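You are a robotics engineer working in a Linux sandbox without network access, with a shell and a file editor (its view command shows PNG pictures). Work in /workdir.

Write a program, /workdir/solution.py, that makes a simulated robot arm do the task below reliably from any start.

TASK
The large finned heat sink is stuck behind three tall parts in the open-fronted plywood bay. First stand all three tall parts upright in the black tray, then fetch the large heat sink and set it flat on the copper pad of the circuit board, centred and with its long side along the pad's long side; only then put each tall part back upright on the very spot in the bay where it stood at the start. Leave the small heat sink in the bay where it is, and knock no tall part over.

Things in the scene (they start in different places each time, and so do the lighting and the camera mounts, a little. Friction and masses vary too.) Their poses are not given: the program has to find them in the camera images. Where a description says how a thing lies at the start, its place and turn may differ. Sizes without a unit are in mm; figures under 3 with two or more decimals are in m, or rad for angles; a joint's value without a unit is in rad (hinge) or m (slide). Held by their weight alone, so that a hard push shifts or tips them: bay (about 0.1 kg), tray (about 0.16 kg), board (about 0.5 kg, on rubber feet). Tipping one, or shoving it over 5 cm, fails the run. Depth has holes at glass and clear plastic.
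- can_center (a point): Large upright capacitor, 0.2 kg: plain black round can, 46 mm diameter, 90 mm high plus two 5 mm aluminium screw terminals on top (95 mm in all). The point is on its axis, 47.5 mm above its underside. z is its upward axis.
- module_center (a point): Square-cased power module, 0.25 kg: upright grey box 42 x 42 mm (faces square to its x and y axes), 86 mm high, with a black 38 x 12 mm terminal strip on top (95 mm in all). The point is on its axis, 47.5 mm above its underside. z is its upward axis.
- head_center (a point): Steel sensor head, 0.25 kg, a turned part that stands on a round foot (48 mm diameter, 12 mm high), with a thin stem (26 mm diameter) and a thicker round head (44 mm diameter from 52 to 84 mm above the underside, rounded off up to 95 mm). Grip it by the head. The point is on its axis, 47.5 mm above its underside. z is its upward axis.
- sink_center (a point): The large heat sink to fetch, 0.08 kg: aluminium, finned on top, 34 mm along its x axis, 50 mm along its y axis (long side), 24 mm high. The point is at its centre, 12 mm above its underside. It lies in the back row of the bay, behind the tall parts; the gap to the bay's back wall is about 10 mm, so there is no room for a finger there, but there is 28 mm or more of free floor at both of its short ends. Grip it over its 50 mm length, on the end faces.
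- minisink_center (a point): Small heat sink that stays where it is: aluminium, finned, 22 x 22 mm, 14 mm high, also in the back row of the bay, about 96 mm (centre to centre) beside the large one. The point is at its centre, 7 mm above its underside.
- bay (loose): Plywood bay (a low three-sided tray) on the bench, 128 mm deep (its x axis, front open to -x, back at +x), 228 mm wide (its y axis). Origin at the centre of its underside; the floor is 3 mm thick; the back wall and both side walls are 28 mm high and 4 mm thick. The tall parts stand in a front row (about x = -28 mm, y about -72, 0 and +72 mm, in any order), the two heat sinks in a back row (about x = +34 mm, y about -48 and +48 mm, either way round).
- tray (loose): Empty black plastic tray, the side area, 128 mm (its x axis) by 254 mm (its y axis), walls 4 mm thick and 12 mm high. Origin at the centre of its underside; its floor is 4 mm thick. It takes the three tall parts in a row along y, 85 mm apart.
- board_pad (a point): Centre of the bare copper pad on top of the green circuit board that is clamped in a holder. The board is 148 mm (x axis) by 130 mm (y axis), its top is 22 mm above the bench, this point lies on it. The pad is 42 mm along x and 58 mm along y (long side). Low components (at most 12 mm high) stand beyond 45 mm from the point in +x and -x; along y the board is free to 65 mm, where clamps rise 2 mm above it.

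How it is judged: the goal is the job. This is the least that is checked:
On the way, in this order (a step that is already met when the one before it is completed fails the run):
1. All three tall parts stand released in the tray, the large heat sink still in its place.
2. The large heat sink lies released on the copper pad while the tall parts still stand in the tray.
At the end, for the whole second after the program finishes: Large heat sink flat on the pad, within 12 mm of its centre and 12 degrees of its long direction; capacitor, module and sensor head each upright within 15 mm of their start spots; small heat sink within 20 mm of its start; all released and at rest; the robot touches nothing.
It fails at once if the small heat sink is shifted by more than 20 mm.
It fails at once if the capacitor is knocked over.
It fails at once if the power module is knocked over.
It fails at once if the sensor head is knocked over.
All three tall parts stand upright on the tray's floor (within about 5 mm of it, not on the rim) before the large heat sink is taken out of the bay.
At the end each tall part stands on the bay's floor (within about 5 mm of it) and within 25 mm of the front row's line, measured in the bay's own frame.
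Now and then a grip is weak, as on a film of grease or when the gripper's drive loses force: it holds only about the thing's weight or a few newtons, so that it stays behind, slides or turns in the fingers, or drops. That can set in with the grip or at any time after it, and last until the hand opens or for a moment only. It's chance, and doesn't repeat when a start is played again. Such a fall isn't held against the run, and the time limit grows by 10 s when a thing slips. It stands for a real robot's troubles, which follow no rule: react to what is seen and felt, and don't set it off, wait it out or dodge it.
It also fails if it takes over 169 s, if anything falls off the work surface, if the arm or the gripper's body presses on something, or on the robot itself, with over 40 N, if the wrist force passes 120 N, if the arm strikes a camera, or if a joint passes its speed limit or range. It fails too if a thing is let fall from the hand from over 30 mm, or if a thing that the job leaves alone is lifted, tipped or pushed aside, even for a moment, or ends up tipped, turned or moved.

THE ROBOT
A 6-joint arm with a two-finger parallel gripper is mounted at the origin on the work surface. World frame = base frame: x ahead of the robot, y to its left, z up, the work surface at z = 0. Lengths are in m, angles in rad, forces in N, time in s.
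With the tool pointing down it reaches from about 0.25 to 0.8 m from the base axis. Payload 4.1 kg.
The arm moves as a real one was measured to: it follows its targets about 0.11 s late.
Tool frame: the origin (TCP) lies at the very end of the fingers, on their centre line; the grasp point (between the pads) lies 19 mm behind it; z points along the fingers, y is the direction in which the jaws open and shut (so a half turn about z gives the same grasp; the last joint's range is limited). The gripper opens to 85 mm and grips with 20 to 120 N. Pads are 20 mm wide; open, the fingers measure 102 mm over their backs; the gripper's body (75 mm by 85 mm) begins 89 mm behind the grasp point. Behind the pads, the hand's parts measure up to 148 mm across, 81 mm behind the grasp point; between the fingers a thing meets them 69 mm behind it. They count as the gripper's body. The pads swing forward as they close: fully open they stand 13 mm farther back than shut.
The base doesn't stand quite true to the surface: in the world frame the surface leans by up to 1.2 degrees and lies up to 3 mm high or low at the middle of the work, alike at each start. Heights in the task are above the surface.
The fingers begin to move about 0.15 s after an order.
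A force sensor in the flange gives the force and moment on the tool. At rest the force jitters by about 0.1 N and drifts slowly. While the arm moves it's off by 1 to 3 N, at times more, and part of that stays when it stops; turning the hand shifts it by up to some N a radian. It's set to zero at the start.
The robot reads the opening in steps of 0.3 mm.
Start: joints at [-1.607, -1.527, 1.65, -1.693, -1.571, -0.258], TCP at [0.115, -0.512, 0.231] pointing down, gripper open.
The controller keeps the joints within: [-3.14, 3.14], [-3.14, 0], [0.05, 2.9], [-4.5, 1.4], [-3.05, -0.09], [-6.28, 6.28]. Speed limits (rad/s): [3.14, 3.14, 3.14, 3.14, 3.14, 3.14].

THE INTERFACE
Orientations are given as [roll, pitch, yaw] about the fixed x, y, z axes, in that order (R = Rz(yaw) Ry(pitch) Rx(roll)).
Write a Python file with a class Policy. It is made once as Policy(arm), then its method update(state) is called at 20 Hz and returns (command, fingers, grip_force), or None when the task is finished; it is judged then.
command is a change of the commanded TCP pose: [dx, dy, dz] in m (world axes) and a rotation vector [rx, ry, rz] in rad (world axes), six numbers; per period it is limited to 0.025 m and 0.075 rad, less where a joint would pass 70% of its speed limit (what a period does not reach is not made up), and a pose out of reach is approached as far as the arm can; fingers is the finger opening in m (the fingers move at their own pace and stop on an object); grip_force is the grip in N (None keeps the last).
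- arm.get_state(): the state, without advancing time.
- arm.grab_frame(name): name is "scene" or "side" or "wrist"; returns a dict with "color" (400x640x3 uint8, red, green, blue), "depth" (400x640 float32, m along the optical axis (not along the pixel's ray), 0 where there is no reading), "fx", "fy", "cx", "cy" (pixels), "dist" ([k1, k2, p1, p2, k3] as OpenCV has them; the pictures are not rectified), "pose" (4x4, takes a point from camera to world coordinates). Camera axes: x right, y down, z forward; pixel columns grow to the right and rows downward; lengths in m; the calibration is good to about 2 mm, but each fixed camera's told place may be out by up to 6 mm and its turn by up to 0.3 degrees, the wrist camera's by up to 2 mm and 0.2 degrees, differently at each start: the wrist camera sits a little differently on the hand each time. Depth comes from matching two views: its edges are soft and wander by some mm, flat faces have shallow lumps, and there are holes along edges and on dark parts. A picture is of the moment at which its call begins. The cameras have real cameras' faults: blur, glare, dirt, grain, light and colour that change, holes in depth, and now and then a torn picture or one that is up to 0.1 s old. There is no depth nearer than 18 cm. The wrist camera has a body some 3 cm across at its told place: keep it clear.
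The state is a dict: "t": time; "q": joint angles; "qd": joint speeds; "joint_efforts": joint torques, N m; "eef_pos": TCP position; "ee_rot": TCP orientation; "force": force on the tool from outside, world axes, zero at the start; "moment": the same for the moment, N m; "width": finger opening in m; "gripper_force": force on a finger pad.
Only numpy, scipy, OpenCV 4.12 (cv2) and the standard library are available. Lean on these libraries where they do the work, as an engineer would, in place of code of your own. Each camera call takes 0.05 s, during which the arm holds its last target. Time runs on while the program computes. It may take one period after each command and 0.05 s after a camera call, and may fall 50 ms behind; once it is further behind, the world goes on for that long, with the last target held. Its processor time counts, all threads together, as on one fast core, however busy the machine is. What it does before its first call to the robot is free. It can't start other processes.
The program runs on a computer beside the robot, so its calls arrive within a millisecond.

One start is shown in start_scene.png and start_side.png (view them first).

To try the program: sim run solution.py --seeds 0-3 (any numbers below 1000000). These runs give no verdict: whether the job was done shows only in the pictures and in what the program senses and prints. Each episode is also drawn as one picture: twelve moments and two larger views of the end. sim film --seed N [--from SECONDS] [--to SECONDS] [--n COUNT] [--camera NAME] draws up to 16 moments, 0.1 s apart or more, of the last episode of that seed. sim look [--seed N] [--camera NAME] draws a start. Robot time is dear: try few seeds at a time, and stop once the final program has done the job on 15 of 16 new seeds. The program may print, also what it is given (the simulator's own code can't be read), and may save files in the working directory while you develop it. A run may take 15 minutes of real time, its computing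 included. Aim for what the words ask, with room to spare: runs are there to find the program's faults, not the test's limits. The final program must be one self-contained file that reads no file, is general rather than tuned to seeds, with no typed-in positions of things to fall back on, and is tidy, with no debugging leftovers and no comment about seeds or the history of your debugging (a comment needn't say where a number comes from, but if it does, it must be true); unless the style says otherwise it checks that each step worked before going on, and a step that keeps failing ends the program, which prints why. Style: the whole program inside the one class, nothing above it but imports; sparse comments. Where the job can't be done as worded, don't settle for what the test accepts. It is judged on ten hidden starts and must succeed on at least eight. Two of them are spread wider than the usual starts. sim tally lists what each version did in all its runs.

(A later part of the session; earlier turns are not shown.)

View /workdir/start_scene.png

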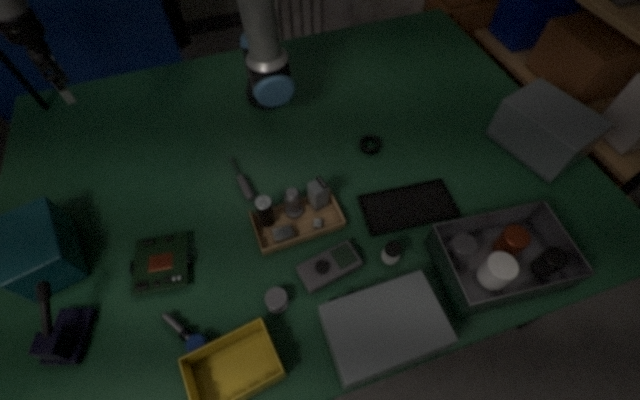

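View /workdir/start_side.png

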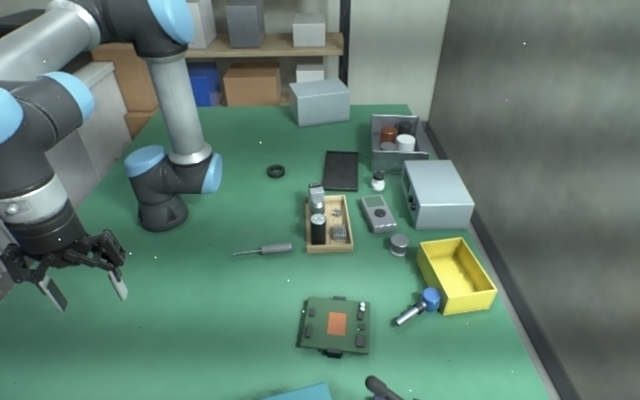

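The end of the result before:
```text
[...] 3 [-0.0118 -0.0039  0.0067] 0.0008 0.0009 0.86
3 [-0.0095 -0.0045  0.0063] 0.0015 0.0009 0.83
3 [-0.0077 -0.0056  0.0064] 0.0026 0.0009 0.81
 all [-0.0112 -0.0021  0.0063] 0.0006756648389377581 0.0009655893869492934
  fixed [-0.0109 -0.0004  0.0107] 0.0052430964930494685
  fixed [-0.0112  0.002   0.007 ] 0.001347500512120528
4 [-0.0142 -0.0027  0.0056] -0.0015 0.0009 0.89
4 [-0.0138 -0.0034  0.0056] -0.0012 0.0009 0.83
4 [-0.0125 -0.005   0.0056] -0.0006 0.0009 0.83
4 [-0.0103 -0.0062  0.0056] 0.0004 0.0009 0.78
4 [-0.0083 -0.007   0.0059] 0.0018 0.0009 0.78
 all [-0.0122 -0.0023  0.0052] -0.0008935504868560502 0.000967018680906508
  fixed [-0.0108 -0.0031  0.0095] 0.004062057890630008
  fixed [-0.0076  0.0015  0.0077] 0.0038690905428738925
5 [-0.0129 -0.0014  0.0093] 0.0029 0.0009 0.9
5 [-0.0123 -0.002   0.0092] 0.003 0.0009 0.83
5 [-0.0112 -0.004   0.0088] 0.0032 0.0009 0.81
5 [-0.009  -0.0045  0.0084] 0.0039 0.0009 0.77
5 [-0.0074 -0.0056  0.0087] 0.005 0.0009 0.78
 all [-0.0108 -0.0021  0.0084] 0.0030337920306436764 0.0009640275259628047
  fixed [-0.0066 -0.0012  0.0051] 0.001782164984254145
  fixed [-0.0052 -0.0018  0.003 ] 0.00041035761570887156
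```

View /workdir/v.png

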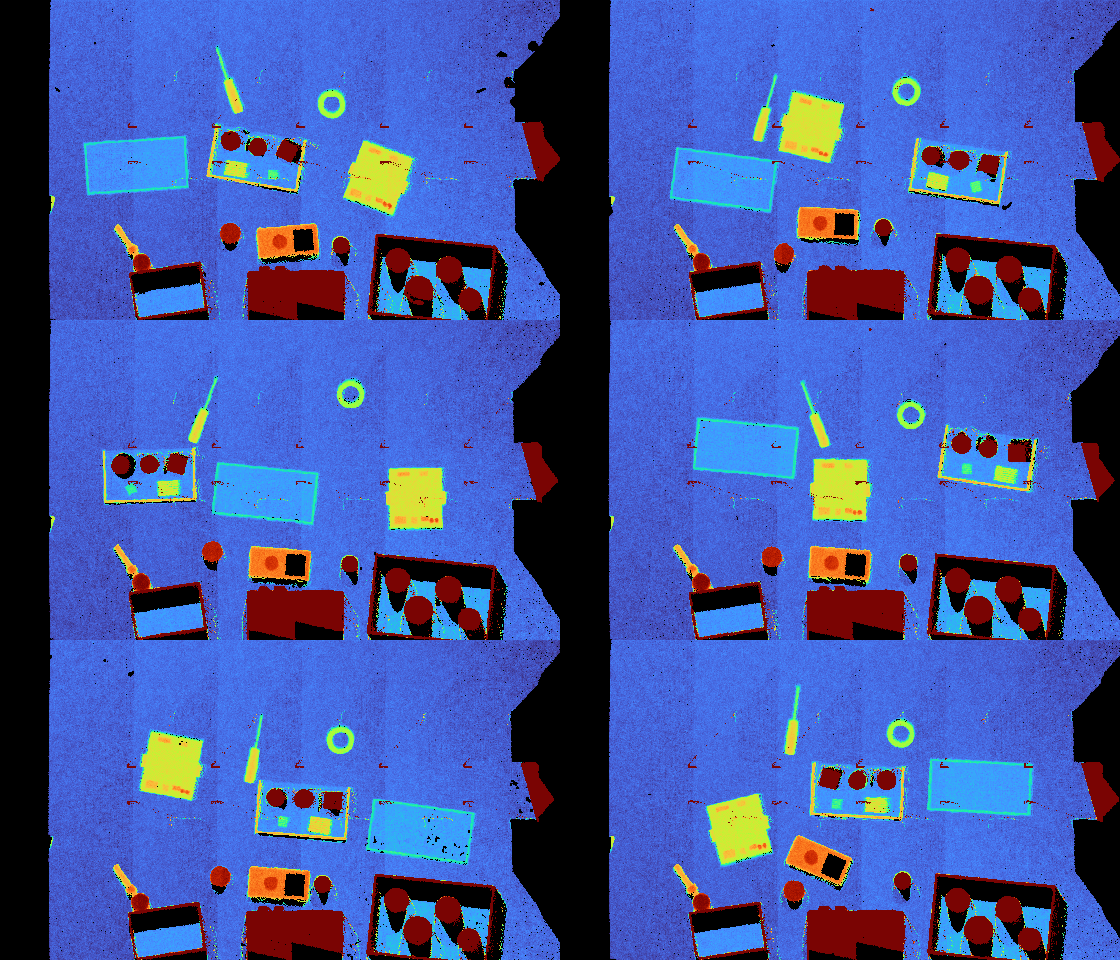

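```bash
cd /workdir; cat > solution.py <<'E'
import itertools

import cv2
import numpy as np
from scipy.spatial.transform import Rotation


class Policy:
    DT = 0.05
    GRIP = 50.0
    TALL = ("capacitor", "module", "sensor head")
    FLOOR = {"bay": 0.003, "tray": 0.004, "board": 0.022}
    WIDTH = {"capacitor": 0.046, "module": 0.042, "sensor head": 0.044, "heat sink": 0.050}
    # Height models in mm, painted in order: (x, y, length, width or None for a disc, height).
    MODELS = {
        "capacitor": [(0, 0, 46, None, 90)],
        "module": [(0, 0, 42, 42, 88)],
        "sensor head": [(0, 0, 44, None, 85), (0, 0, 38, None, 91), (0, 0, 30, None, 95)],
        "heat sink": [(0, 0, 34, 50, 21)],
        "tray": [(0, 0, 128, 254, 10), (0, 0, 120, 246, 4)],
        "board": [(0, 0, 148, 130, 22)],
        "bay": [(0, 0, 128, 228, 28), (-2, 0, 124, 220, 3), (34, -48, 34, 50, 14),
                (34, 48, 34, 50, 14)] + [(-28, y, 46, None, 28) for y in (-72, 0, 72)],
    }

    def __init__(self, arm):
        self.arm = arm
        self.rays = None
        self.tilt = Rotation.identity()
        self.origin = np.zeros(3)
        self.opening = 0.085
        self.steps = self.job()

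    def update(self, state):
        self.state = state
        try:
            return next(self.steps, None)
        except RuntimeError as why:
            print(f"Stopped at {state['t']:.1f} s: {why}")
            return None

    def note(self, text):
        print(f"{self.state['t']:6.1f} s  {text}")

    # Motion. A pose is [x, y, z, yaw, pitch] in the bench's frame.

    def to_world(self, pose):
        turn = Rotation.from_euler("xyz", [np.pi, pose[4], pose[3]])
        return self.tilt.apply(pose[:3]) + self.origin, self.tilt * turn

    def tcp(self):
        return self.tilt.inv().apply(self.state["eef_pos"] - self.origin)

    def resync(self):
        self.sent = np.array(self.state["eef_pos"]), Rotation.from_euler("xyz", self.state["ee_rot"])

    def command(self, pose):
        self.pose = np.array(pose, float)
        point, turn = self.to_world(self.pose)
        change = np.r_[point - self.sent[0], (turn * self.sent[1].inv()).as_rotvec()]
        self.sent = point, turn
        return change, self.opening, self.GRIP

    def wait(self, seconds):
        for _ in range(round(seconds / self.DT)):
            yield self.command(self.pose)

    def move(self, x=None, y=None, z=None, yaw=None, pitch=None, speed=0.42, accel=1.6):
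        start = self.pose.copy()
        goal = np.array([s if g is None else g for s, g in zip(start, (x, y, z, yaw, pitch))])
        far, turn = np.linalg.norm((goal - start)[:3]), np.linalg.norm((goal - start)[3:])
        time = max(1.5 * far / speed, np.sqrt(6 * far / accel), 1.5 * turn / 1.35, np.sqrt(turn), self.DT)
        for u in np.linspace(0, 1, int(np.ceil(time / self.DT)) + 1)[1:]:
            yield self.command(start + (goal - start) * u * u * (3 - 2 * u))

    @staticmethod
    def axis(yaw):
        return np.array([np.cos(yaw), np.sin(yaw)])

    @staticmethod
    def nearest(angle, to, period=np.pi):
        return to + (angle - to + period / 2) % period - period / 2

    # Perception

    def cloud(self, frame):
        depth = frame["depth"]
        if self.rays is None:
            self.lens = np.array([[frame["fx"], 0, frame["cx"]], [0, frame["fy"], frame["cy"]], [0, 0, 1]])
            pixels = np.indices(depth.shape, np.float32)[::-1].reshape(2, -1).T
            flat = cv2.undistortPoints(pixels[:, None].copy(), self.lens, np.array(frame["dist"]))
            self.rays = np.c_[flat[:, 0], np.ones(len(flat), np.float32)].reshape(*depth.shape, 3)
        depth = cv2.medianBlur(depth, 3)
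        square = np.ones((3, 3), np.uint8)
        smooth = cv2.morphologyEx(depth, cv2.MORPH_GRADIENT, square) < 0.02
        fingers = cv2.dilate(((depth > 0) & (depth < 0.195)).astype(np.uint8), square, iterations=3)
        good = (depth > 0) & smooth & (fingers == 0)
        return (self.rays[good] * depth[good, None]) @ frame["pose"][:3, :3].T + frame["pose"][:3, 3]

    @staticmethod
    def plane(points, bands):
        points = points[::11]
        rows = np.c_[points[:, :2], np.ones(len(points))]
        fit = np.zeros(3)
        for band in bands:
            near = np.abs(rows @ fit - points[:, 2]) < band
            if near.sum() > 300:
                fit = np.linalg.lstsq(rows[near], points[near, 2], rcond=None)[0]
        return fit

    def level(self, points):
        points = (points - self.origin) @ self.tilt.as_matrix()
        fit = self.plane(points, (0.007, 0.004, 0.0025, 0.0018, 0.0015, 0.0015))
        points[:, 2] -= points[:, :2] @ fit[:2] + fit[2]
        return points

    def look(self):
        yield from self.wait(0.3)
        self.frame = self.arm.grab_frame("wrist")
        return self.level(self.cloud(self.frame))

    def look_at(self, spot, yaw, z):
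        yield from self.move(*(spot[:2] - 0.06 * self.axis(yaw)), z, yaw)
        return (yield from self.look())

    @staticmethod
    def relief(points, centre, half, cell):
        count = (2 * np.round(np.broadcast_to(half, 2) / cell) + 1).astype(int)
        corner = centre[:2] - count // 2 * cell
        index = np.round((points[:, :2] - corner) / cell).astype(int)
        inside = ((index >= 0) & (index < count)).all(axis=1)
        heights = np.full(count, -1, np.float32)
        np.maximum.at(heights, tuple(index[inside].T), points[inside, 2].astype(np.float32))
        return heights, corner

    def match(self, points, model, centre, reach, angles, cell, floor=0.0, rim=0.008, cap=None):
        """Least-squares fit of a height model; returns [x, y, yaw] and a score that is 1 if perfect."""
        size = np.array([model[0][2], model[0][3] or model[0][2]]) / 1000
        radius = int((np.hypot(*size) / 2 + rim) / cell) + 1
        heights, corner = self.relief(points, centre, np.asarray(reach) + radius * cell, cell)
        seen = (heights > -0.5).astype(np.float32)
        top = max(shape[4] for shape in model) / 1000
        heights = np.clip((heights - floor) / top, 0, (cap or top) / top).astype(np.float32) * seen
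        gx, gy = (np.indices((2 * radius + 1,) * 2) - radius) * cell * 1000
        best = np.zeros(3), -np.inf
        for angle in angles:
            u, v = gx * np.cos(angle) + gy * np.sin(angle), gy * np.cos(angle) - gx * np.sin(angle)
            template, weight = np.zeros(u.shape, np.float32), np.zeros(u.shape, np.float32)
            for x, y, length, width, height in model:
                if width is None:
                    outside = np.hypot(u - x, v - y) - length / 2
                else:
                    outside = np.maximum(abs(u - x) - length / 2, abs(v - y) - width / 2)
                template += np.clip(0.5 - outside / (1000 * cell), 0, 1) * (height / 1000 / top - template)
                weight[outside < rim * 1000] = 1
            square, cross, energy = (cv2.matchTemplate(a, b, cv2.TM_CCORR) for a, b in
                                     ((heights ** 2, weight), (heights, template), (seen, template ** 2)))
            score = (2 * cross - square) / (0.75 * energy + 0.25 * np.sum(template ** 2))
            i = np.unravel_index(np.argmax(score), score.shape)
            if score[i] > best[1]:
                best = np.r_[corner + (np.array(i) + radius) * cell, angle], float(score[i])
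        return best

    def refine(self, points, name, guess, reach, span, cell, **options):
        angles = guess[2] + np.linspace(-span, span, 13)
        return self.match(points, self.MODELS[name], guess, reach, angles, cell, **options)

    def find_station(self, points, name):
        options = {"cap": 0.04} if name == "board" else {"cap": 0.02} if name == "tray" else {}
        half_turn = np.radians(np.arange(-90, 90, 5))
        pose, _ = self.match(points, self.MODELS[name], np.array([0.5, 0]), (0.26, 0.56), half_turn, 0.005, **options)
        return self.refine(points, name, pose, 0.012, 0.07, 0.002, **options)

    def find_upright(self, points, name, near, reach, floor):
        angles = np.radians(np.arange(0, {"module": 90, "heat sink": 180}.get(name, 1), 6))
        options = {"floor": floor, "rim": 0.005}
        if name in self.TALL:
            points = np.c_[points[:, :2], np.where(points[:, 2] > floor + 0.055, points[:, 2], 0)]
            options["cap"] = 0.1
        else:
            options["cap"] = 0.03
        pose, _ = self.match(points, self.MODELS[name], near, reach, angles, 0.002, **options)
        angles = pose[2] + np.radians(np.arange(-5, 6) if len(angles) > 1 else [0])
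        return self.match(points, self.MODELS[name], pose, 0.004, angles, 0.001, **options)

    def find_pad(self, board):
        """Rectifies the picture onto the board's top and outlines the copper."""
        grid = (np.indices((111, 111)).reshape(2, -1).T - 55) * 0.001 + board[:2]
        world = self.tilt.apply(np.c_[grid, np.full(len(grid), self.FLOOR["board"])]) + self.origin
        local = (world - self.frame["pose"][:3, 3]) @ self.frame["pose"][:3, :3]
        pixels = cv2.projectPoints(local, np.zeros(3), np.zeros(3), self.lens, np.array(self.frame["dist"]))[0]
        view = cv2.remap(self.frame["color"], pixels.reshape(111, 111, 2).astype(np.float32), None, cv2.INTER_LINEAR)
        redness = cv2.medianBlur(cv2.cvtColor(view, cv2.COLOR_RGB2LAB)[..., 1].copy(), 5)
        copper = cv2.threshold(redness, 0, 1, cv2.THRESH_BINARY | cv2.THRESH_OTSU)[1]
        for outline in cv2.findContours(copper.T.copy(), cv2.RETR_EXTERNAL, cv2.CHAIN_APPROX_NONE)[0]:
            centre, (a, b), angle = cv2.minAreaRect(outline)
            if abs(min(a, b) - 42) < 5 and abs(max(a, b) - 58) < 5:
                yaw = np.radians(angle) + (np.pi / 2 if a > b else 0)
                return np.r_[board[:2] + (np.array(centre) - 55) * 0.001, yaw]
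        return None

    # The job

    def survey(self):
        self.resync()
        self.pose = np.r_[self.state["eef_pos"], self.state["ee_rot"][2], 0]
        clouds = []
        for y in np.linspace(-0.42, 0.42, 5):
            yield from self.move(0.46, y + 0.03, 0.33, -np.pi / 2)
            yield from self.wait(0.3)
            clouds.append(self.cloud(self.arm.grab_frame("wrist")))
        a, b, c = self.plane(np.vstack(clouds), (0.02, 0.008, 0.004, 0.003, 0.002, 0.002))
        self.tilt = Rotation.align_vectors([[-a, -b, 1]], [[0, 0, 1]])[0]
        self.origin = np.array([0, 0, c])
        self.pose[:3] = self.tcp()
        self.scene = np.vstack([self.level(points) for points in clouds])
        self.station = {}
        for name in self.FLOOR:
            pose, score = self.find_station(self.scene, name)
            self.note(f"{name} at {pose.round(3)}, fit {score:.2f}")
            self.station[name] = pose

    def on(self, station, x, y):
        pose = self.station[station]
        return pose[:2] + x * self.axis(pose[2]) + y * self.axis(pose[2] + np.pi / 2)

    def carry_height(self, name, start, end):
        way = end[:2] - start[:2]

        def distance(xy):
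            along = np.clip((xy - start[:2]) @ way / max(way @ way, 1e-9), 0, 1)
            return np.linalg.norm(xy - start[:2] - along[..., None] * way, axis=-1)

        heights = np.sort(self.fixed[distance(self.fixed[:, :2]) < 0.045, 2])
        top = max(heights[-12] if len(heights) > 12 else 0, 0.028)
        room = 0.060 if name in self.TALL else 0.11
        if any(other != name and distance(self.at[other][:2]) < room for other in self.TALL):
            top = max(top, 0.1)
        return top + 0.018

    def touch_down(self, z):
        yield from self.wait(0.3)
        rest = self.state["force"][2]
        while self.pose[2] > z - 0.008:
            push = self.state["force"][2] - rest
            if push > 5:
                yield self.command(np.r_[self.pose[:2], self.tcp()[2], self.pose[3:]])
                return True
            speed = 0.04 if self.pose[2] > z + 0.005 else 0.012
            yield self.command(self.pose - [0, 0, speed * self.DT, 0, 0])
        return False

    def transfer(self, name, source, target, goal):
        tall = name in self.TALL
        hold = 0.040 if tall else 0.004
        floor, landing = self.FLOOR[source], self.FLOOR[target]
        side = self.nearest(self.station[source][2] + np.pi / 2, -np.pi / 2) if tall else self.station[source][2]
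        points = yield from self.look_at(self.at[name], side, 0.145)
        pose, score = self.find_upright(points, name, self.at[name], 0.015, floor)
        self.note(f"{name} seen at {pose.round(4)} (expected {self.at[name].round(4)}), fit {score:.2f}")
        yaw = {"module": self.nearest(pose[2], side, np.pi / 2), "heat sink": self.nearest(pose[2], side)}.get(name, side)
        self.opening = 0.075 if tall else 0.068
        yield from self.move(*pose[:2], 0.125, yaw)
        yield from self.move(z=floor + hold, speed=0.2)
        yield from self.wait(0.1)
        self.opening = 0.0
        yield from self.wait(0.9)
        self.note(f"gripped {self.state['width']:.4f}")
        self.snap()
        height = self.carry_height(name, pose, goal)
        yield from self.move(z=height + hold, speed=0.15)
        self.snap()
        yaw = self.nearest(goal[2], yaw, np.pi / 2 if name == "module" else np.pi)
        yield from self.move(*goal[:2], yaw=yaw, speed=0.35, accel=1.0)
        self.snap()
        touched = yield from self.touch_down(landing + hold)
        self.note(f"carried at {height:.3f}, touched {touched} {self.pose[2] - landing - hold:.4f} w {self.state['width']:.4f}")
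        yield from self.wait(0.1)
        self.opening = 0.075 if tall else 0.068
        yield from self.wait(0.6)
        yield from self.move(z=0.135, speed=0.3)
        points = yield from self.look_at(goal, yaw, 0.145)
        self.at[name], score = self.find_upright(points, name, goal, 0.015, landing)
        self.note(f"{name} off goal by {(self.at[name] - goal).round(4)}, fit {score:.2f}")

    def snap(self):
        pass

    def job(self):
        yield from self.survey()
        bay = self.station["bay"]
        points = yield from self.look_at(self.station["board"], -np.pi / 2, 0.17)
        pad = self.find_pad(self.station["board"])
        self.note(f"pad {pad}")
        points = yield from self.look_at(bay, bay[2], 0.19)
        row = [self.on("bay", -0.028, y) for y in (-0.072, 0, 0.072)]
        fits = {(n, i): self.find_upright(points, n, row[i], 0.018, 0.003) for n in self.TALL for i in range(3)}
        self.note(str(np.array([[fits[n, i][1] for i in range(3)] for n in self.TALL]).round(3)))
        order = max(itertools.permutations(self.TALL), key=lambda o: sum(fits[n, i][1] for i, n in enumerate(o)))
        self.at = {n: fits[n, i][0] for i, n in enumerate(order)}
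        sinks = [self.find_upright(points, "heat sink", self.on("bay", 0.034, y), 0.015, 0.003) for y in (-0.048, 0.048)]
        self.note(str(sinks))
        self.at["heat sink"] = max(sinks, key=lambda s: s[1])[0]
        self.fixed = self.scene[self.scene[:, 2] > 0.015]
        self.fixed = self.fixed[np.min([np.linalg.norm(self.fixed[:, :2] - self.at[n][:2], axis=1) for n in self.TALL], axis=0) > 0.042]
        home = {n: self.at[n].copy() for n in self.TALL}
        tray = self.station["tray"]
        order = sorted(self.TALL, key=lambda n: np.linalg.norm(home[n][:2] - tray[:2]))
        slots = sorted((self.on("tray", 0, y) for y in (-0.082, 0, 0.082)), key=lambda s: -np.linalg.norm(s - bay[:2]))
        for name, slot in zip(order, slots):
            yield from self.transfer(name, "bay", "tray", np.r_[slot, tray[2] + np.pi / 2])
        yield from self.transfer("heat sink", "bay", "board", pad)
        for name in reversed(order):
            goal = home[name] if name == "module" else np.r_[home[name][:2], bay[2] + np.pi / 2]
            yield from self.transfer(name, "tray", "bay", goal)
E
cat > tail.py <<'E'

import pickle, os
Base=Policy
class Arm:
    def __init__(s,a,p): s.a=a;s.p=p;s.fr=[]
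    def get_state(s): return s.a.get_state()
    def grab_frame(s,n):
        st=s.a.get_state();f=s.a.grab_frame(n);g=dict(f);g['st']=st;g['name']=n;s.fr.append(g);return f
class Policy(Base):
    def __init__(s,arm):
        s.log=[];Base.__init__(s,Arm(arm,s));s.saved=0;s.fn='data/r%d.pkl'%len([f for f in os.listdir('data') if f[0]=='r'])
    def snap(s): s.arm.grab_frame('wrist')
    def save(s):
        pickle.dump(dict(fr=s.arm.fr,log=np.array(s.log),tilt=s.tilt,origin=s.origin),open(s.fn,'wb'));print(s.fn)
    def update(s,st):
        try: r=Base.update(s,st)
        except BaseException: s.save();raise
        s.log.append(np.r_[st['t'],s.tcp(),s.pose,st['force'],st['moment'],st['width'],st['gripper_force'],s.opening])
        if r is None or (st['t']>165 and not s.saved): s.saved=1;s.save()
        return r
E
cat > off.py <<'E'
import pickle,numpy as np,time
from solution import *
for k in range(6):
    fr=pickle.load(open(f'data/p{k}.pkl','rb'))[2:]
    class A:
        def grab_frame(s,n): return fr.pop(0)
    st=fr[0]['st'];p=Policy(A());p.state=st;t=time.process_time()
    for _ in p.survey():pass
    print(time.process_time()-t)
E
python3 off.py
```

```text
   1.9 s  bay at [ 0.495 -0.06  -0.175], fit 0.78
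   1.9 s  tray at [ 0.513 -0.36   0.064], fit 0.86
   1.9 s  board at [ 0.545  0.245 -0.349], fit 0.93
1.291564637
   1.9 s  bay at [ 0.528  0.295 -0.151], fit 0.82
   1.9 s  tray at [ 0.548 -0.29  -0.14 ], fit 0.85
   1.9 s  board at [ 0.418 -0.072 -0.25 ], fit 0.93
1.15207141
   1.9 s  bay at [ 0.49  -0.327  0.023], fit 0.83
   1.9 s  tray at [ 0.535 -0.021 -0.111], fit 0.71
   1.9 s  board at [0.545 0.34  0.012], fit 0.93
1.1284335759999995
   1.9 s  bay at [ 0.448  0.367 -0.151], fit 0.82
   1.9 s  tray at [ 0.42  -0.235 -0.099], fit 0.85
   1.9 s  board at [ 0.523  0.    -0.012], fit 0.94
1.0996742630000007
   1.9 s  bay at [ 0.525  0.057 -0.076], fit 0.78
   1.9 s  tray at [ 0.564  0.353 -0.14 ], fit 0.61
   1.9 s  board at [ 0.415 -0.272 -0.186], fit 0.93
1.0807853750000005
   1.9 s  bay at [ 0.478  0.043 -0.047], fit 0.80
   1.9 s  tray at [ 0.468  0.366 -0.052], fit 0.73
   1.9 s  board at [ 0.572 -0.252  0.25 ], fit 0.94
1.1013046549999999
```

```bash
cd /workdir; cat solution.py tail.py > dev.py; time sim run dev.py --seeds 0-1
```

```text
seed 0: stopped at 79.80 s: the program stopped with an error, or used up its computing time (79.8 s, 0.95 s of it while the program computed)
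  peaks (forces smoothed over 0.04 s; joint_speed as a share of its limit): {'wrist_N': 16.4, 'joint_speed': 0.63}
  printed:
    Traceback (most recent call last):
      File "/workdir/dev.py", line 334, in update
        if r is None or (st['t']>165 and not s.saved): s.saved=1;s.save()
                                                                 ~~~~~~^^
      File "/workdir/dev.py", line 329, in save
        pickle.dump(dict(fr=s.arm.fr,log=np.array(s.log),tilt=s.tilt,origin=s.origin),open(s.fn,'wb'));print(s.fn)
        ~~~~~~~~~~~^^^^^^^^^^^^^^^^^^^^^^^^^^^^^^^^^^^^^^^^^^^^^^^^^^^^^^^^^^^^^^^^^^^^^^^^^^^^^^^^^^^
    OSError: [Errno 27] File too large
       6.7 s  bay at [ 0.495 -0.06  -0.175], fit 0.74
       6.7 s  tray at [ 0.513 -0.358  0.064], fit 0.87
       6.7 s  board at [ 0.545  0.245 -0.349], fit 0.93
       8.6 s  pad [0.54428832 0.24566788 2.79282162]
      10.6 s  [[0.883 0.935 0.883]
     [0.797 0.89  0.961]
     [0.86  0.966 0.878]]
      10.6 s  [(array([ 0.52014835, -0.11117481,  3.00196631]), 0.7985095977783203), (array([ 0.54681858, -0.02063327,  1.3962634 ]), 0.318301796913147)]
      13.0 s  capacitor seen at [ 0.4519 -0.123   0.    ] (expected [ 0.4509 -0.123   0.    ]), fit 0.90
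      15.2 s  gripped 0.0442
      18.9 s  carried at 0.046, touched True 0.0001 w 0.0442
      21.1 s  capacitor off goal by [ 0.0000e+00  1.0000e-03 -1.6347e+00], fit 0.90
      22.8 s  sensor head seen at [ 0.4674 -0.0551  0.    ] (expected [ 0.4654 -0.0561  0.    ]), fit 0.97
      25.0 s  gripped 0.0416
      28.8 s  carried at 0.046, touched True 0.0002 w 0.0416
      30.9 s  sensor head off goal by [ 0.      0.     -1.6347], fit 0.97
      32.5 s  module seen at [0.4779 0.0188 1.117 ] (expected [0.4759 0.0168 1.117 ]), fit 0.96
      34.8 s  gripped 0.0406
      38.5 s  carried at 0.046, touched True 0.0001 w 0.0406
      40.6 s  module off goal by [ 0.      0.     -1.5649], fit 0.97
      42.5 s  heat sink seen at [ 0.5201 -0.1112  2.9671] (expected [ 0.5201 -0.1112  3.002 ]), fit 0.74
      44.9 s  gripped 0.0470
      48.2 s  carried at 0.047, touched True 0.0014 w 0.0468
      50.4 s  heat sink off goal by [ 0.     -0.001   0.0346], fit 0.79
      52.5 s  module seen at [ 0.5078 -0.2762  0.0698] (expected [ 0.5078 -0.2762  0.0698]), fit 0.96
      54.6 s  gripped 0.0403
      58.3 s  carried at 0.046, touched True 0.0005 w 0.0403
      60.4 s  module off goal by [0. 0. 0.], fit 0.97
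      62.1 s  sensor head seen at [ 0.513 -0.358  0.   ] (expected [ 0.513 -0.358  0.   ]), fit 0.98
      64.3 s  gripped 0.0414
      68.0 s  carried at 0.046, touched True 0.0007 w 0.0414
      70.0 s  sensor head off goal by [ 0.      0.     -1.3963], fit 0.98
      71.8 s  capacitor seen at [ 0.5182 -0.4398  0.    ] (expected [ 0.5182 -0.4388  0.    ]), fit 0.93
      74.0 s  gripped 0.0439
      77.7 s  carried at 0.046, touched True 0.0007 w 0.0439
      79.8 s  capacitor off goal by [ 0.0000e+00  1.0000e-03 -1.3963e+00], fit 0.90
seed 1: stopped at 95.44 s: the program stopped with an error, or used up its computing time (95.44 s, 0.94 s of it while the program computed)
  peaks (forces smoothed over 0.04 s; joint_speed as a share of its limit): {'wrist_N': 25.5, 'joint_speed': 0.41}
  printed:
    Traceback (most recent call last):
      File "/workdir/dev.py", line 334, in update
        if r is None or (st['t']>165 and not s.saved): s.saved=1;s.save()
                                                                 ~~~~~~^^
      File "/workdir/dev.py", line 329, in save
        pickle.dump(dict(fr=s.arm.fr,log=np.array(s.log),tilt=s.tilt,origin=s.origin),open(s.fn,'wb'));print(s.fn)
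        ~~~~~~~~~~~^^^^^^^^^^^^^^^^^^^^^^^^^^^^^^^^^^^^^^^^^^^^^^^^^^^^^^^^^^^^^^^^^^^^^^^^^^^^^^^^^^^
    OSError: [Errno 27] File too large
       6.7 s  bay at [ 0.583  0.3   -0.012], fit 0.80
       6.7 s  tray at [ 0.54  -0.325  0.064], fit 0.84
       6.7 s  board at [ 0.45  -0.037  0.099], fit 0.93
       9.3 s  pad [ 0.45054131 -0.03572144  0.09772691]
      11.4 s  [[0.972 0.876 0.898]
     [0.9   0.955 0.831]
     [0.965 0.852 0.939]]
      11.4 s  [(array([0.6234377 , 0.24360661, 1.30899694]), 0.31284400820732117), (array([0.61355767, 0.34860008, 3.07177948]), 0.8072859048843384)]
      13.8 s  capacitor seen at [0.5552 0.2273 0.    ] (expected [0.5522 0.2283 0.    ]), fit 0.97
      16.0 s  gripped 0.0442
      21.1 s  carried at 0.046, touched True -0.0000 w 0.0442
      23.2 s  capacitor off goal by [ 1.0000e-03  0.0000e+00 -1.6347e+00], fit 0.97
      26.1 s  module seen at [0.553  0.3013 0.0698] (expected [0.55   0.3023 0.0873]), fit 0.96
      28.3 s  gripped 0.0406
      33.6 s  carried at 0.052, touched True -0.0000 w 0.0406
      35.7 s  module off goal by [ 0.002   0.     -1.6173], fit 0.96
      38.6 s  sensor head seen at [0.5568 0.3753 0.    ] (expected [0.5528 0.3753 0.    ]), fit 0.97
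      40.8 s  gripped 0.0416
      46.1 s  carried at 0.053, touched True 0.0001 w 0.0416
      48.2 s  sensor head off goal by [ 0.002   0.     -1.6347], fit 0.97
      50.5 s  heat sink seen at [0.6136 0.3466 3.0543] (expected [0.6136 0.3486 3.0718]), fit 0.81
      52.9 s  gripped 0.0470
      56.9 s  carried at 0.053, touched True 0.0003 w 0.0470
      59.0 s  heat sink off goal by [-0.001   0.001  -0.0105], fit 0.83
      61.2 s  sensor head seen at [ 0.5368 -0.2432  0.    ] (expected [ 0.5368 -0.2432  0.    ]), fit 0.97
      63.4 s  gripped 0.0416
      68.6 s  carried at 0.053, touched True 0.0010 w 0.0416
      70.7 s  sensor head off goal by [ 0.002   0.     -1.5591], fit 0.97
      73.6 s  module seen at [ 0.542 -0.325  0.   ] (expected [ 0.542  -0.325   0.0175]), fit 0.96
      75.8 s  gripped 0.0406
      81.0 s  carried at 0.053, touched True 0.0009 w 0.0406
      83.1 s  module off goal by [0.002  0.     0.0524], fit 0.96
      86.0 s  capacitor seen at [ 0.5472 -0.4068  0.    ] (expected [ 0.5462 -0.4068  0.    ]), fit 0.97
      88.2 s  gripped 0.0442
      93.3 s  carried at 0.048, touched True 0.0009 w 0.0442
      95.4 s  capacitor off goal by [ 1.0000e-03  0.0000e+00 -1.5591e+00], fit 0.98
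seed 0 drawn, picture: /workdir/pics/film_9_0.png
seed 1 drawn, picture: /workdir/pics/film_9_1.png
2 run

real	1m28.792s
user	0m0.026s
sys	0m0.004s
```

```bash
cd /workdir; ls -la data; rm data/r*; cat > tail.py <<'E'

import pickle, os
Base=Policy
class Arm:
    def __init__(s,a,p): s.a=a;s.p=p;s.fr=[]
    def get_state(s): return s.a.get_state()
    def grab_frame(s,n):
        st=s.p.state;f=s.a.grab_frame(n);g=dict(f);g['st']=st;g['name']=n;g['tp']=s.p.pose.copy();s.fr.append(g);return f
class Policy(Base):
    def __init__(s,arm):
        s.log=[];Base.__init__(s,Arm(arm,s));s.saved=0;s.fn='data/r%d'%len([f for f in os.listdir('data') if f[0]=='r']);os.mkdir(s.fn);print(s.fn)
    def snap(s): s.arm.grab_frame('wrist')
    def save(s):
        for i,f in enumerate(s.arm.fr): pickle.dump(f,open(s.fn+'/%03d.pkl'%i,'wb'))
        pickle.dump(dict(log=np.array(s.log),tilt=s.tilt,origin=s.origin),open(s.fn+'/log.pk','wb'))
    def update(s,st):
        try: r=Base.update(s,st)
        except BaseException: s.save();raise
        s.log.append(np.r_[st['t'],s.tcp(),s.pose,st['force'],st['moment'],st['width'],st['gripper_force'],s.opening])
        if r is None or (st['t']>165 and not s.saved): s.saved=1;s.save()
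        return r
E
cat solution.py tail.py > dev.py; df -h . | tail -1; for s in 2 3 4 5; do sim run dev.py --seeds $s | grep -v -e "seen at" ; done
```

View /workdir/pics/film_9_0.png

```text
total 139104
drwxr-xr-x 2 agent agent     4096 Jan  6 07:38 .
drwxr-xr-x 4 agent agent     4096 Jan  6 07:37 ..
-rw-r--r-- 1 agent agent 12550529 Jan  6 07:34 p0.pkl
-rw-r--r-- 1 agent agent 12550529 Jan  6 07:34 p1.pkl
-rw-r--r-- 1 agent agent 12550529 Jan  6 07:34 p2.pkl
-rw-r--r-- 1 agent agent 12550529 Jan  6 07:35 p3.pkl
-rw-r--r-- 1 agent agent 12550529 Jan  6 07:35 p4.pkl
-rw-r--r-- 1 agent agent 12550529 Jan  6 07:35 p5.pkl
-rw-r--r-- 1 agent agent 67108864 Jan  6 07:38 r0.pkl
/dev/vda        252G  1.9G   80G   3% /
seed 2: ran (94.27 s, 0.97 s of it while the program computed)
  peaks (forces smoothed over 0.04 s; joint_speed as a share of its limit): {'wrist_N': 27.49, 'joint_speed': 0.43}
  printed:
    data/r0
       6.7 s  bay at [ 0.528  0.295 -0.151], fit 0.83
       6.7 s  tray at [ 0.548 -0.292 -0.14 ], fit 0.83
       6.7 s  board at [ 0.43  -0.073  1.344], fit 0.86
       9.4 s  pad [ 0.41950001 -0.0705      2.89661406]
      11.4 s  [[0.914 0.974 0.883]
     [0.857 0.92  0.963]
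     [0.949 0.976 0.869]]
      11.4 s  [(array([0.55138214, 0.24142641, 2.93215314]), 0.8258184790611267), (array([0.57784206, 0.34333115, 1.57079633]), 0.3336145579814911)]
      16.0 s  gripped 0.0416
      21.2 s  carried at 0.052, touched True 0.0003 w 0.0416
      23.3 s  sensor head off goal by [ 0.0000e+00  1.0000e-03 -1.4313e+00], fit 0.98
      28.2 s  gripped 0.0442
      33.3 s  carried at 0.052, touched True 0.0001 w 0.0442
      35.4 s  capacitor off goal by [-1.0000e-03  0.0000e+00 -1.4313e+00], fit 0.98
      40.4 s  gripped 0.0403
      45.2 s  carried at 0.046, touched True 0.0002 w 0.0403
      47.3 s  module off goal by [ 0.      0.     -0.0525], fit 0.96
      51.9 s  gripped 0.0470
      55.5 s  carried at 0.051, touched True 0.0003 w 0.0470
      57.6 s  heat sink off goal by [-0.001  -0.001   0.0181], fit 0.82
      61.8 s  gripped 0.0403
      66.7 s  carried at 0.046, touched True 0.0008 w 0.0406
      68.8 s  module off goal by [ 0.      0.001  -0.0349], fit 0.96
      73.7 s  gripped 0.0442
      78.7 s  carried at 0.052, touched True 0.0007 w 0.0442
      80.8 s  capacitor off goal by [-1.0000e-03  0.0000e+00 -1.4196e+00], fit 0.98
      85.8 s  gripped 0.0414
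      90.8 s  carried at 0.052, touched True 0.0009 w 0.0414
      92.9 s  sensor head off goal by [-1.0000e-03  0.0000e+00 -1.4196e+00], fit 0.98
seed 2 drawn, picture: /workdir/pics/film_10_2.png
1 run
seed 3: ran (86.79 s, 0.99 s of it while the program computed)
  peaks (forces smoothed over 0.04 s; joint_speed as a share of its limit): {'wrist_N': 14.3, 'joint_speed': 0.56}
  printed:
    data/r1
       6.7 s  bay at [ 0.49  -0.327  0.023], fit 0.82
       6.7 s  tray at [ 0.535 -0.019 -0.111], fit 0.72
       6.7 s  board at [0.545 0.34  0.012], fit 0.94
       8.5 s  pad [0.545      0.3405     3.14159265]
      11.5 s  [[0.969 0.924 0.874]
     [0.893 0.882 0.953]
     [0.968 0.957 0.866]]
      11.5 s  [(array([ 0.53411064, -0.37419367,  1.71042267]), 0.3128427267074585), (array([ 0.51787085, -0.2792198 ,  0.06981317]), 0.8370359539985657)]
      16.2 s  gripped 0.0403
      19.9 s  carried at 0.046, touched True 0.0008 w 0.0403
      22.0 s  module off goal by [0.     0.     0.0059], fit 0.95
      26.0 s  gripped 0.0414
      29.7 s  carried at 0.046, touched True 0.0007 w 0.0414
      31.8 s  sensor head off goal by [ 0.      0.     -1.4602], fit 0.97
      35.7 s  gripped 0.0439
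      39.4 s  carried at 0.046, touched True 0.0007 w 0.0439
      41.5 s  capacitor off goal by [ 0.      0.     -1.4602], fit 0.98
      46.2 s  gripped 0.0468
      53.2 s  carried at 0.118, touched True 0.0016 w 0.0468
      55.3 s  heat sink off goal by [ 1.0000e-03 -1.0000e-03 -3.1416e+00], fit 0.81
      59.8 s  gripped 0.0439
      63.5 s  carried at 0.046, touched True 0.0001 w 0.0439
      65.6 s  capacitor off goal by [ 0.0000e+00 -1.0000e-03 -1.5941e+00], fit 0.97
      69.5 s  gripped 0.0414
      73.3 s  carried at 0.046, touched True 0.0001 w 0.0414
      75.4 s  sensor head off goal by [ 0.      0.     -1.5941], fit 0.97
      79.4 s  gripped 0.0403
      83.3 s  carried at 0.046, touched True 0.0000 w 0.0403
      85.4 s  module off goal by [0.     0.     0.0175], fit 0.96
seed 3 drawn, picture: /workdir/pics/film_11_3.png
1 run
seed 4: ran (94.62 s, 0.92 s of it while the program computed)
  peaks (forces smoothed over 0.04 s; joint_speed as a share of its limit): {'wrist_N': 22.68, 'joint_speed': 0.41}
  printed:
    data/r2
       6.7 s  bay at [ 0.448  0.367 -0.151], fit 0.80
       6.7 s  tray at [ 0.42  -0.235 -0.099], fit 0.85
       6.7 s  board at [ 0.523  0.    -0.023], fit 0.94
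       9.2 s  pad [5.24500000e-01 5.00000000e-04 3.14159265e+00]
      11.2 s  [[0.968 0.929 0.889]
     [0.899 0.884 0.96 ]
     [0.973 0.961 0.879]]
      11.2 s  [(array([0.48338214, 0.31342641, 1.51843645]), 0.31586191058158875), (array([0.48584206, 0.41233115, 2.94960644]), 0.8119627833366394)]
      15.8 s  gripped 0.0442
      20.8 s  carried at 0.046, touched True 0.0001 w 0.0442
      22.9 s  capacitor off goal by [ 0.      0.     -1.4719], fit 0.98
      28.0 s  gripped 0.0416
      33.0 s  carried at 0.047, touched True 0.0002 w 0.0416
      35.1 s  sensor head off goal by [ 0.      0.     -1.4719], fit 0.97
      40.1 s  gripped 0.0406
      45.1 s  carried at 0.047, touched True 0.0001 w 0.0406
      47.2 s  module off goal by [ 0.     -0.     -0.0058], fit 0.96
      51.8 s  gripped 0.0470
      55.4 s  carried at 0.047, touched True 0.0009 w 0.0470
      57.6 s  heat sink off goal by [ 0.000e+00 -1.000e-03 -3.159e+00], fit 0.81
      62.0 s  gripped 0.0406
      66.9 s  carried at 0.047, touched True 0.0006 w 0.0406
      69.0 s  module off goal by [0.     0.     0.0175], fit 0.97
      74.0 s  gripped 0.0416
      79.0 s  carried at 0.047, touched True 0.0007 w 0.0416
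      81.1 s  sensor head off goal by [ 0.      0.     -1.4196], fit 0.97
      86.1 s  gripped 0.0442
      91.2 s  carried at 0.046, touched True 0.0007 w 0.0442
      93.3 s  capacitor off goal by [ 0.0000e+00  1.0000e-03 -1.4196e+00], fit 0.97
seed 4 drawn, picture: /workdir/pics/film_12_4.png
1 run
seed 5: ran (84.08 s, 0.97 s of it while the program computed)
  peaks (forces smoothed over 0.04 s; joint_speed as a share of its limit): {'wrist_N': 20.56, 'joint_speed': 0.62}
  printed:
    data/r3
       6.7 s  bay at [ 0.525  0.057 -0.076], fit 0.79
       6.7 s  tray at [ 0.564  0.353 -0.128], fit 0.62
       6.7 s  board at [ 0.415 -0.272 -0.186], fit 0.93
      10.1 s  pad [ 0.41572966 -0.27100571  2.95160434]
      12.2 s  [[0.897 0.973 0.886]
     [0.831 0.918 0.952]
     [0.933 0.981 0.878]]
      12.2 s  [(array([0.56827755, 0.00556916, 1.57079633]), 0.3370087444782257), (array([0.56452822, 0.10129495, 2.98451302]), 0.8176714181900024)]
      16.8 s  gripped 0.0406
      20.4 s  carried at 0.046, touched True 0.0010 w 0.0406
      22.5 s  module off goal by [-0.001   0.001  -0.0118], fit 0.95
      26.5 s  gripped 0.0442
      30.1 s  carried at 0.046, touched True 0.0008 w 0.0442
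      32.2 s  capacitor off goal by [-1.0000e-03  0.0000e+00 -1.4429e+00], fit 0.98
      36.1 s  gripped 0.0416
      39.7 s  carried at 0.046, touched True 0.0008 w 0.0416
      41.8 s  sensor head off goal by [ 0.0000e+00 -1.0000e-03 -1.4429e+00], fit 0.96
      46.4 s  gripped 0.0470
      50.2 s  carried at 0.052, touched True 0.0002 w 0.0470
      52.4 s  heat sink off goal by [ 0.    -0.001 -0.002], fit 0.80
      57.2 s  gripped 0.0416
      60.9 s  carried at 0.046, touched True 0.0002 w 0.0416
      63.0 s  sensor head off goal by [ 0.      0.     -1.4952], fit 0.95
      66.9 s  gripped 0.0442
      70.7 s  carried at 0.046, touched True 0.0001 w 0.0442
      72.8 s  capacitor off goal by [-1.0000e-03  1.0000e-03 -1.4952e+00], fit 0.97
      76.7 s  gripped 0.0406
      80.6 s  carried at 0.046, touched True -0.0003 w 0.0406
      82.7 s  module off goal by [-0.001   0.      0.0349], fit 0.95
seed 5 drawn, picture: /workdir/pics/film_13_5.png
1 run
```

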